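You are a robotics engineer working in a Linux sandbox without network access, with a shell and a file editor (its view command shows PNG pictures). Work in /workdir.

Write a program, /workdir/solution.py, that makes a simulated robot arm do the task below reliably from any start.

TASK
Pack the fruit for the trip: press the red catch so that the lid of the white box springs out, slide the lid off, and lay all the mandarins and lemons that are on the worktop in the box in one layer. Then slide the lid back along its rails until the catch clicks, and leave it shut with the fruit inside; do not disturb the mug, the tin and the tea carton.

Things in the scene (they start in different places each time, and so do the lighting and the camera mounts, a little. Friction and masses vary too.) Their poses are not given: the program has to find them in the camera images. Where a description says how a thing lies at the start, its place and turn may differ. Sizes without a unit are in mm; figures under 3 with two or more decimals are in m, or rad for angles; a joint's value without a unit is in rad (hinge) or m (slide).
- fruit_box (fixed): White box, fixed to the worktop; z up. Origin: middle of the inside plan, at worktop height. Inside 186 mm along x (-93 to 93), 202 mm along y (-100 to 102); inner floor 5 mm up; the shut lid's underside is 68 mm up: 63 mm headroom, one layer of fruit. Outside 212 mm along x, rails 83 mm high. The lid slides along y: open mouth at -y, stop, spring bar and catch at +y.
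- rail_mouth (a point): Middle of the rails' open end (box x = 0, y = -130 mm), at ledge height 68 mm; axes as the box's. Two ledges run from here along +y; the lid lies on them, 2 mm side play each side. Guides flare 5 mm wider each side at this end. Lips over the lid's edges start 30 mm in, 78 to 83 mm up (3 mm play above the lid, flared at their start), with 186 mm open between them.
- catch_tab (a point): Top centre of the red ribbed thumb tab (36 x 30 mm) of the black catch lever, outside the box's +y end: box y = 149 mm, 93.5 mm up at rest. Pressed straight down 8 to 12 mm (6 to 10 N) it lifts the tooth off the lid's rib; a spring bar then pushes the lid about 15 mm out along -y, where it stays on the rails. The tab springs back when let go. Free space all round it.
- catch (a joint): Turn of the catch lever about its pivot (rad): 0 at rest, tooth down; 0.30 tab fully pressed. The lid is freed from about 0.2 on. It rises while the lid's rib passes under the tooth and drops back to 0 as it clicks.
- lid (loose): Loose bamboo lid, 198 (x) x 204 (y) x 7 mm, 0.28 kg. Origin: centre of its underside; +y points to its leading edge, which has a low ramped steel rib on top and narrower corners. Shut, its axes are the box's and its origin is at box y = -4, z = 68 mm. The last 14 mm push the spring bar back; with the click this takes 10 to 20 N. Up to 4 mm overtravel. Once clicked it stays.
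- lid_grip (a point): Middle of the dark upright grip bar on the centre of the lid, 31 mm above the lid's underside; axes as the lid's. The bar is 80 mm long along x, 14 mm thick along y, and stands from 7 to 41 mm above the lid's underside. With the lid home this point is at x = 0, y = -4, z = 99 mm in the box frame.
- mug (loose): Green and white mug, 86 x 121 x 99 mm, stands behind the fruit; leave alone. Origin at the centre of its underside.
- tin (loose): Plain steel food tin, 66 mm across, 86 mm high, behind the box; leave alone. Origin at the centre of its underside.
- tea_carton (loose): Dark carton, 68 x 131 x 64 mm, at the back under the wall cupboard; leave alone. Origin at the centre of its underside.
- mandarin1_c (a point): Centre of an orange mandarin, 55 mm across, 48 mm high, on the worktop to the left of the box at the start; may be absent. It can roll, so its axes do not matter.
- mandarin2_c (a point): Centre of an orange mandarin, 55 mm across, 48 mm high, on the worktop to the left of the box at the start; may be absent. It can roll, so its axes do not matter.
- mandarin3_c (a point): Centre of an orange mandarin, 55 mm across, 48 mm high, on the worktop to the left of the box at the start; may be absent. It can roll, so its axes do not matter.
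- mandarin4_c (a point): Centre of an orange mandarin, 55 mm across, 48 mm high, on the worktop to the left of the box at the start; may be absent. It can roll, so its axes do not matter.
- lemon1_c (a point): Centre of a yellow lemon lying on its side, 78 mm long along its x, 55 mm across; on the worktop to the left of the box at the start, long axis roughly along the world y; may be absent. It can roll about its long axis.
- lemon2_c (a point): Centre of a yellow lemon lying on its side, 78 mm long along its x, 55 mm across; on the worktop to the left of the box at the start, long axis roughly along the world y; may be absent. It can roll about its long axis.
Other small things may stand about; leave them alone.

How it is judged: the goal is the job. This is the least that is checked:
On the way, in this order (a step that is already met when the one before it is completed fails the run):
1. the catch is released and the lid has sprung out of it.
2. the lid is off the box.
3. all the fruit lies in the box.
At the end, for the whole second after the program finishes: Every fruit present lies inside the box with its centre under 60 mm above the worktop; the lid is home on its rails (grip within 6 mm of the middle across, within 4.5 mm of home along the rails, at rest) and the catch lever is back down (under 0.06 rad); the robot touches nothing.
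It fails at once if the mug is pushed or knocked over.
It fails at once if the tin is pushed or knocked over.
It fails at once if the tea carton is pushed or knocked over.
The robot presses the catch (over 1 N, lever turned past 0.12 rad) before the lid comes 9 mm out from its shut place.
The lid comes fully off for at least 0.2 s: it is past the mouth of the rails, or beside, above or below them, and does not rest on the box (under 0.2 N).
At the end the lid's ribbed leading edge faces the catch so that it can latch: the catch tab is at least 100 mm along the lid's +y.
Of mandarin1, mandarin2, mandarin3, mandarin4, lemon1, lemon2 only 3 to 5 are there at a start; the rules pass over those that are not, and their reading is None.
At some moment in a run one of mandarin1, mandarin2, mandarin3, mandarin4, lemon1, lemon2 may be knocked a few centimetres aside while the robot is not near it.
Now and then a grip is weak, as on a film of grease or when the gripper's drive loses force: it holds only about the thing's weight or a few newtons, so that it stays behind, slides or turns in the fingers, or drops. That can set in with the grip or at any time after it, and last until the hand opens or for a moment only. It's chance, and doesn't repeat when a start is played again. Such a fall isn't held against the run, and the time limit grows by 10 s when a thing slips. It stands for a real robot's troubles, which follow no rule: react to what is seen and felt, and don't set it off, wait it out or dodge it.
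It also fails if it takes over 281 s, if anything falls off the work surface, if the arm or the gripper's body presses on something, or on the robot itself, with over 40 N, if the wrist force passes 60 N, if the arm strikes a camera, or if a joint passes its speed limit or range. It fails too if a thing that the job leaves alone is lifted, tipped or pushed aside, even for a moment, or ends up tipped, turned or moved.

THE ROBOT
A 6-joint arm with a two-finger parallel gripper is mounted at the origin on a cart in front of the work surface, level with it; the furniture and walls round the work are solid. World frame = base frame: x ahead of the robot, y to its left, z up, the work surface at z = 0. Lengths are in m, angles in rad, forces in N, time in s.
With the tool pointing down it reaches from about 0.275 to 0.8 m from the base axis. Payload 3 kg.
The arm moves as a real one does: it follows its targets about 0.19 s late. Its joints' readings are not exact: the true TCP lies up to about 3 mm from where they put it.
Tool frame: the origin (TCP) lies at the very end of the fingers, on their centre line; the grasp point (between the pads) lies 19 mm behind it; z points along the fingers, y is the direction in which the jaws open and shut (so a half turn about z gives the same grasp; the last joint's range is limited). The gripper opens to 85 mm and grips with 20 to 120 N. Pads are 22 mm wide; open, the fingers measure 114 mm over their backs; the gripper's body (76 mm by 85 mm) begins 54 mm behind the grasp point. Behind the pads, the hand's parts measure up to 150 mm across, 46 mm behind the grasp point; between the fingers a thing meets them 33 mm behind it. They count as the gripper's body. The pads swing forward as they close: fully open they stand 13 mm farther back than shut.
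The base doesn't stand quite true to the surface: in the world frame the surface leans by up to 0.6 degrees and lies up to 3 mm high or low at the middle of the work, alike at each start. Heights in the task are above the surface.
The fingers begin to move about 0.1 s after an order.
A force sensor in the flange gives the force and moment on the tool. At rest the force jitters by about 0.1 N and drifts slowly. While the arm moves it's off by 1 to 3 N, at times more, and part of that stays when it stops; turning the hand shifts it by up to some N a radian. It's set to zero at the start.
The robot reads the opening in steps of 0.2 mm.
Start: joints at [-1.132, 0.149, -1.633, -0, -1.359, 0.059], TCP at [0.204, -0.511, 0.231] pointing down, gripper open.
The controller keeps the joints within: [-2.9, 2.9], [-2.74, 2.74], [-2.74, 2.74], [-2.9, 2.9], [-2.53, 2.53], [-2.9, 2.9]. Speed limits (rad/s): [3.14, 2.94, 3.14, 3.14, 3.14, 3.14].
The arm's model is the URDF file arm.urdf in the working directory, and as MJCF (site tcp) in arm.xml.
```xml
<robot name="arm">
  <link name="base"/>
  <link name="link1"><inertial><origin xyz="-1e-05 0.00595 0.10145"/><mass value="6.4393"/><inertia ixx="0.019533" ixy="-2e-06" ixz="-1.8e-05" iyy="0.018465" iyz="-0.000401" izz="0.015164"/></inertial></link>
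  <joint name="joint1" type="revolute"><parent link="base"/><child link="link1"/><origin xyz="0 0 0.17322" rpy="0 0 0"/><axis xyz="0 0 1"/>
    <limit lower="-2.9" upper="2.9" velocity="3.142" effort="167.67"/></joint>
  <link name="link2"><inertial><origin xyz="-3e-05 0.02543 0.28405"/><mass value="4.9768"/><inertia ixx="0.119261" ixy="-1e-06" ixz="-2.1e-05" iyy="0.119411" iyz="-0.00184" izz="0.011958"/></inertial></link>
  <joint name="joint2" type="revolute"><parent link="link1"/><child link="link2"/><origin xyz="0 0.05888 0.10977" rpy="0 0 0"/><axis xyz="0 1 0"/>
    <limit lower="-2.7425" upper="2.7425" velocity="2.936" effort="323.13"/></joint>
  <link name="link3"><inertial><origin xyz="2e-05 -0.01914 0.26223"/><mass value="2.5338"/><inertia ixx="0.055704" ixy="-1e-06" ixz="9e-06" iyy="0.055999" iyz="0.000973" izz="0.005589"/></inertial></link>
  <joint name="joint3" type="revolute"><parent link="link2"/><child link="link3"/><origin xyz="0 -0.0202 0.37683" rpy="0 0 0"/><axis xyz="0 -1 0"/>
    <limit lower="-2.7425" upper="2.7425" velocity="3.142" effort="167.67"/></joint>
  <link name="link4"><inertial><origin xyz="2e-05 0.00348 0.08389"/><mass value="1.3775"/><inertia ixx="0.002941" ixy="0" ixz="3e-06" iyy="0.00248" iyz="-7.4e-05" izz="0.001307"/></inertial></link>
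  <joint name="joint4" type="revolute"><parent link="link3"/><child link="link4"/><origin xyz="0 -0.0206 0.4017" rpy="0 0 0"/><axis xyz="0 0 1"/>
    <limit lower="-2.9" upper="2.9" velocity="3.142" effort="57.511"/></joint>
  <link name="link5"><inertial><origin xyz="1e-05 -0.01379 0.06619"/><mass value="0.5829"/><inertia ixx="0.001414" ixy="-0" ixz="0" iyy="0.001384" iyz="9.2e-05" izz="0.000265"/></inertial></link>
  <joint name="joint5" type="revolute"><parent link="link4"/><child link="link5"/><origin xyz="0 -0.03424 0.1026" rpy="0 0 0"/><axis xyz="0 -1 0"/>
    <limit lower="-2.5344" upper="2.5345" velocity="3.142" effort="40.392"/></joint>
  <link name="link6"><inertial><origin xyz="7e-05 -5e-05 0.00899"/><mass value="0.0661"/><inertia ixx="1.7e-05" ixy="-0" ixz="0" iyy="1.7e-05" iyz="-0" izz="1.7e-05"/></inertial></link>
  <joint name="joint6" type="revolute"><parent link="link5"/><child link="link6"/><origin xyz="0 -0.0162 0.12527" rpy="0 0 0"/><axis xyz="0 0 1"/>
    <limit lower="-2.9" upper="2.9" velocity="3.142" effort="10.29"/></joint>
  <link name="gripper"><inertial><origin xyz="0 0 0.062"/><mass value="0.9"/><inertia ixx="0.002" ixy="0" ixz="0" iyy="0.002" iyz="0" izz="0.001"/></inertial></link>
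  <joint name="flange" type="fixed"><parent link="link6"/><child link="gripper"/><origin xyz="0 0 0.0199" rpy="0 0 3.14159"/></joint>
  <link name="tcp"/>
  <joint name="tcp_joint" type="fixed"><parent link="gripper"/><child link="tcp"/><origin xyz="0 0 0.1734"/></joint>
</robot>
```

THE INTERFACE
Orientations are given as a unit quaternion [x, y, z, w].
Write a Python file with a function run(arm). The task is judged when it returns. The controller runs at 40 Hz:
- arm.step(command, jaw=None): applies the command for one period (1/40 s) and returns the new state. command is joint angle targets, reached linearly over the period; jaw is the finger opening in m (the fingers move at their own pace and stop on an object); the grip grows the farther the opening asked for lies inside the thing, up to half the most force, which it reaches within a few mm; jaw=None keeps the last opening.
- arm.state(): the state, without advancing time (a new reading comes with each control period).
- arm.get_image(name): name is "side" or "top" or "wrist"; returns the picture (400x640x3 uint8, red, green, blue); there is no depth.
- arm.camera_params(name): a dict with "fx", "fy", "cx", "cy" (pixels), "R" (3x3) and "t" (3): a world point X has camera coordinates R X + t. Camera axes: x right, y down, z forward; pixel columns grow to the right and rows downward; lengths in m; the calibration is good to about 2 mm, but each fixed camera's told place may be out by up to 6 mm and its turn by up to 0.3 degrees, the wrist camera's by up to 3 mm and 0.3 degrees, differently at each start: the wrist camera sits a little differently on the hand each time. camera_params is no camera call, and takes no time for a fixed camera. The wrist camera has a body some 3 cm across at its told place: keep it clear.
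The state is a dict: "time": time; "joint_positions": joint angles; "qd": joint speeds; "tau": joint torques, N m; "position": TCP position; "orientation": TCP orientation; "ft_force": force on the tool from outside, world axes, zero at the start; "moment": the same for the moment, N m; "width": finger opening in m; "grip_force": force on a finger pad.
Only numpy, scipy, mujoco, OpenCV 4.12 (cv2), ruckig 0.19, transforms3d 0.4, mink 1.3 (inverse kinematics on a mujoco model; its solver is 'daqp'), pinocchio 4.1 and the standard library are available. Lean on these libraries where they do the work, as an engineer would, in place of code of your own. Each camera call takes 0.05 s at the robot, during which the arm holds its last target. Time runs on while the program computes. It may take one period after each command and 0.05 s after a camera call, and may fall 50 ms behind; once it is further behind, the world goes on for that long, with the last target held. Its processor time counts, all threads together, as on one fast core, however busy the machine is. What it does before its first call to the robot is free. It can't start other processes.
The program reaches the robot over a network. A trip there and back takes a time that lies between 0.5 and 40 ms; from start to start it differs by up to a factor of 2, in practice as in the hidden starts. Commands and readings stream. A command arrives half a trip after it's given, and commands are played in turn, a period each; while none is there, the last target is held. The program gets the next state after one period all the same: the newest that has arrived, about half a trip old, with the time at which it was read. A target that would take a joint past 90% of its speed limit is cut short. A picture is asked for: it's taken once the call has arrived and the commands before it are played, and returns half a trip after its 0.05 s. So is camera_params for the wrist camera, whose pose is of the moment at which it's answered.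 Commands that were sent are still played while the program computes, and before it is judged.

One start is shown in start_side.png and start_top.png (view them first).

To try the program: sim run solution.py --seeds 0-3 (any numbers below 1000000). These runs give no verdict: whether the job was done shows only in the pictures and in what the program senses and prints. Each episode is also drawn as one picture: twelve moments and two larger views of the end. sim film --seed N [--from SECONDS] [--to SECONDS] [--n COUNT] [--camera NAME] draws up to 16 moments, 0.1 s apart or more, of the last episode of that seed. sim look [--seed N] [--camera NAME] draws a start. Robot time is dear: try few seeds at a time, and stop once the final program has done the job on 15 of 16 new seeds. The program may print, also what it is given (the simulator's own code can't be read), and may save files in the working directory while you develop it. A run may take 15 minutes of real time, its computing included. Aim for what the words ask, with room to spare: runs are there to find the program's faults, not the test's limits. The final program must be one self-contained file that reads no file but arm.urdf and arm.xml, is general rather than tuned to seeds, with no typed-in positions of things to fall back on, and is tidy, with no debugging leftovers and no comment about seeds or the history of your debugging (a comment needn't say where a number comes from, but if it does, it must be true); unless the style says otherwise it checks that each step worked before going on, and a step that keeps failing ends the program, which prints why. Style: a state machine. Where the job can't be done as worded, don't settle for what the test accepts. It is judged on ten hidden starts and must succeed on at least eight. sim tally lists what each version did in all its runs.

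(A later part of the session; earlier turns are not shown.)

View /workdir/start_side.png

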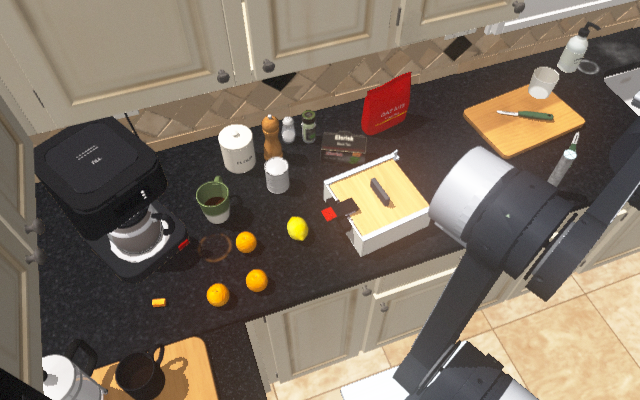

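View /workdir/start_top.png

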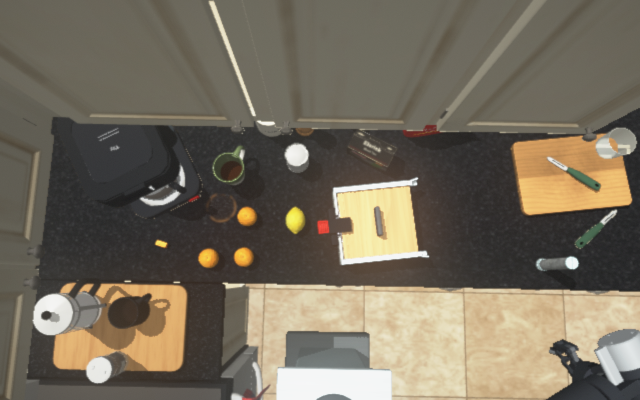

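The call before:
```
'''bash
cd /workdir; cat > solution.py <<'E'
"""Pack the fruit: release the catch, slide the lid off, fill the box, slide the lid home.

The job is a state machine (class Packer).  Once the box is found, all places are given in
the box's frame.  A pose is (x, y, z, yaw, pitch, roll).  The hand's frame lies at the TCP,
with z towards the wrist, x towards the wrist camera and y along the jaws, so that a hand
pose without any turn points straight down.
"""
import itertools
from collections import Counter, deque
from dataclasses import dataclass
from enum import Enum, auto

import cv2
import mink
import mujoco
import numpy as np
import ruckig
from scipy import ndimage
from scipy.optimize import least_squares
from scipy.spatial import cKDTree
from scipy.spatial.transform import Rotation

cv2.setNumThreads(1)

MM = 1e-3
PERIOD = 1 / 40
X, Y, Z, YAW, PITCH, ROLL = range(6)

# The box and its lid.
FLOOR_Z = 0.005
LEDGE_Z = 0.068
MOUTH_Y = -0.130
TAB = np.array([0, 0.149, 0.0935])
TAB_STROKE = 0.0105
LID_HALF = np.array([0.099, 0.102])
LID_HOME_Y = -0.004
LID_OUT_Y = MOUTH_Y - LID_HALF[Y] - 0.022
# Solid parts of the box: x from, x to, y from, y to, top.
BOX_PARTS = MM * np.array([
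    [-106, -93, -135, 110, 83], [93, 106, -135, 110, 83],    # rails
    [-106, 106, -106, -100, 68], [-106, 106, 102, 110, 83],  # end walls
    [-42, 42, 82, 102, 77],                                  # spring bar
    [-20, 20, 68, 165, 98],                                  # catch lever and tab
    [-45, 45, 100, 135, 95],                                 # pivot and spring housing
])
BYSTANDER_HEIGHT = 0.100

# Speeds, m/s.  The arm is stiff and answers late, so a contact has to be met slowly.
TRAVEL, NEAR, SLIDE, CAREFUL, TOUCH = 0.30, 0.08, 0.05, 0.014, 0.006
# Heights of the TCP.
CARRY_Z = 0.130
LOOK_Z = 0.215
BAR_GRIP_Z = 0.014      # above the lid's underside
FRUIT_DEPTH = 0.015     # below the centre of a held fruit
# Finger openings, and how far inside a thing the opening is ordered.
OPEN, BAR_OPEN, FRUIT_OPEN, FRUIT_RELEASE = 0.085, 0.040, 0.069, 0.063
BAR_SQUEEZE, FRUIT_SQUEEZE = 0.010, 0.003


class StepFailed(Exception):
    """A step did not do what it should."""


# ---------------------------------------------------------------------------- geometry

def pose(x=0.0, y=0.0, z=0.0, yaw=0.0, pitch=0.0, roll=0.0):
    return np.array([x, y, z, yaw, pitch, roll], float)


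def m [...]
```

View /workdir/d/m.png

```text
[ 0.5657 -0.0506  0.      0.1774  0.      0.    ]
[-0.0012 -0.0088  0.     -0.0043  0.      0.    ] 0.536144578313253
[-0.0013 -0.0111  0.0032 -0.0062  0.0045  0.0061] [-0.0017 -0.      0.     -0.0005 -0.0008 -0.0012] 0.9799196787148594
(array([ 0.   , -0.004,  0.068,  0.   ,  0.   ,  0.   ]), 0.0) [-0.0058 -0.0037  0.0611  0.0312 -0.0931  0.0052]
(array([ 0.   , -0.021,  0.068,  0.   ,  0.   ,  0.   ]), 0.0) [-0.0055 -0.0282  0.0718  0.0064 -0.0127  0.2251]
(array([ 0.   , -0.021,  0.068,  0.   ,  0.   ,  0.   ]), 0.0) [-0.0056 -0.0301  0.0669  0.0147 -0.0196  0.1663]
0 0.09920668601989746 [(True, array([-0.0261,  0.3861,  0.0275]), np.float64(-0.39)), (True, array([0.0221, 0.2758, 0.0275]), np.float64(-0.58)), (False, array([0.0601, 0.4317, 0.024 ]), np.float64(-0.17)), (False, array([-0.0747,  0.2413,  0.024 ]), np.float64(0.0))]
5 0.09739494323730469 [(True, array([0.0219, 0.2757, 0.0275]), np.float64(-0.56)), (True, array([-0.0264,  0.386 ,  0.0275]), np.float64(-0.37)), (False, array([0.0597, 0.431 , 0.024 ]), np.float64(-1.24)), (False, array([-0.0745,  0.2424,  0.024 ]), np.float64(-1.25))]
3 0.049723148345947266 [(True, array([0.0226, 0.2687, 0.0275]), np.float64(-0.56)), (False, array([-0.0732,  0.2356,  0.024 ]), np.float64(0.57))]
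6 0.0541079044342041 [(True, array([0.0251, 0.2685, 0.0275]), np.float64(-0.54)), (False, array([-0.0713,  0.2344,  0.024 ]), np.float64(0.01))]
8 0.17290544509887695 [(False, array([0.0608, 0.4228, 0.024 ]), np.float64(-0.28)), (True, array([-0.0252,  0.3778,  0.0275]), np.float64(-0.4)), (True, array([0.0217, 0.2669, 0.0275]), np.float64(-0.56)), (False, array([-0.0745,  0.2339,  0.024 ]), np.float64(-0.01)), (False, array([-0.0974,  0.6824,  0.024 ]), np.float64(0.45))]
11 0.14287161827087402 [(False, array([0.0588, 0.4207, 0.024 ]), np.float64(0.35)), (True, array([-0.0273,  0.3756,  0.0275]), np.float64(-0.41)), (True, array([0.0197, 0.2652, 0.0275]), np.float64(-0.58))]
12 0.08960509300231934 [(True, array([0.0228, 0.2677, 0.0275]), np.float64(-0.59)), (True, array([-0.0251,  0.3797,  0.0275]), np.float64(-0.46)), (False, array([-0.0723,  0.2348,  0.024 ]), np.float64(-0.12))]
1 [ 0.5657 -0.0506  0.1774] [1, 1, 0, 0] [-0.    -0.254] [[-0.4, 0.0, 0.0, 0.1], [-0.58, 0.0, 0.0, 0.15], [-0.3, -0.15, 0.0, 0.34], [-0.0, 0.0, 0.0, 0.0]]
2 [ 0.5414 -0.1474 -0.1516] [1, 0, 0, 0, 0] [ 0.01  -0.254] [[0.59, 0.0, 0.0, 0.18], [-0.0, 0.0, 0.0, 0.0], [-0.0, 0.0, 0.0, 0.0], [-0.0, 0.0, 0.0, 0.0], [-0.0, 0.0, 0.0, 0.0]]
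3 [ 0.544  -0.1718  0.0284] [0, 0, 0] [-0.06  -0.254] [[-0.0, 0.0, 0.0, 0.0], [-0.0, 0.0, 0.0, 0.0], [-0.0, 0.0, 0.0, 0.0]]
4 [ 0.4747 -0.0837 -0.1548] [1, 1, 1, 1, 1] [ 0.05  -0.254] [[0.44, 0.0, -0.2, 0.51], [0.2, 0.0, 0.0, 0.05], [-0.45, -0.45, 0.0, 2.5], [-1.01, 0.0, 0.0, 0.25], [-0.84, 0.0, 0.0, 0.21]]
Traceback (most recent call last):
  File "/workdir/t3.py", line 18, in <module>
    im=cv2.imread(f'pics/look_{i}.png')[...,::-1].copy();b=find_box(mk(0,im=im));v=mk(0,matrix(b),im)
                                                           ~~~~~~~~^^^^^^^^^^^^^
  File "/workdir/solution.py", line 241, in find_box
    raise StepFailed("the box is not in the top picture")
solution.StepFailed: the box is not in the top picture
```

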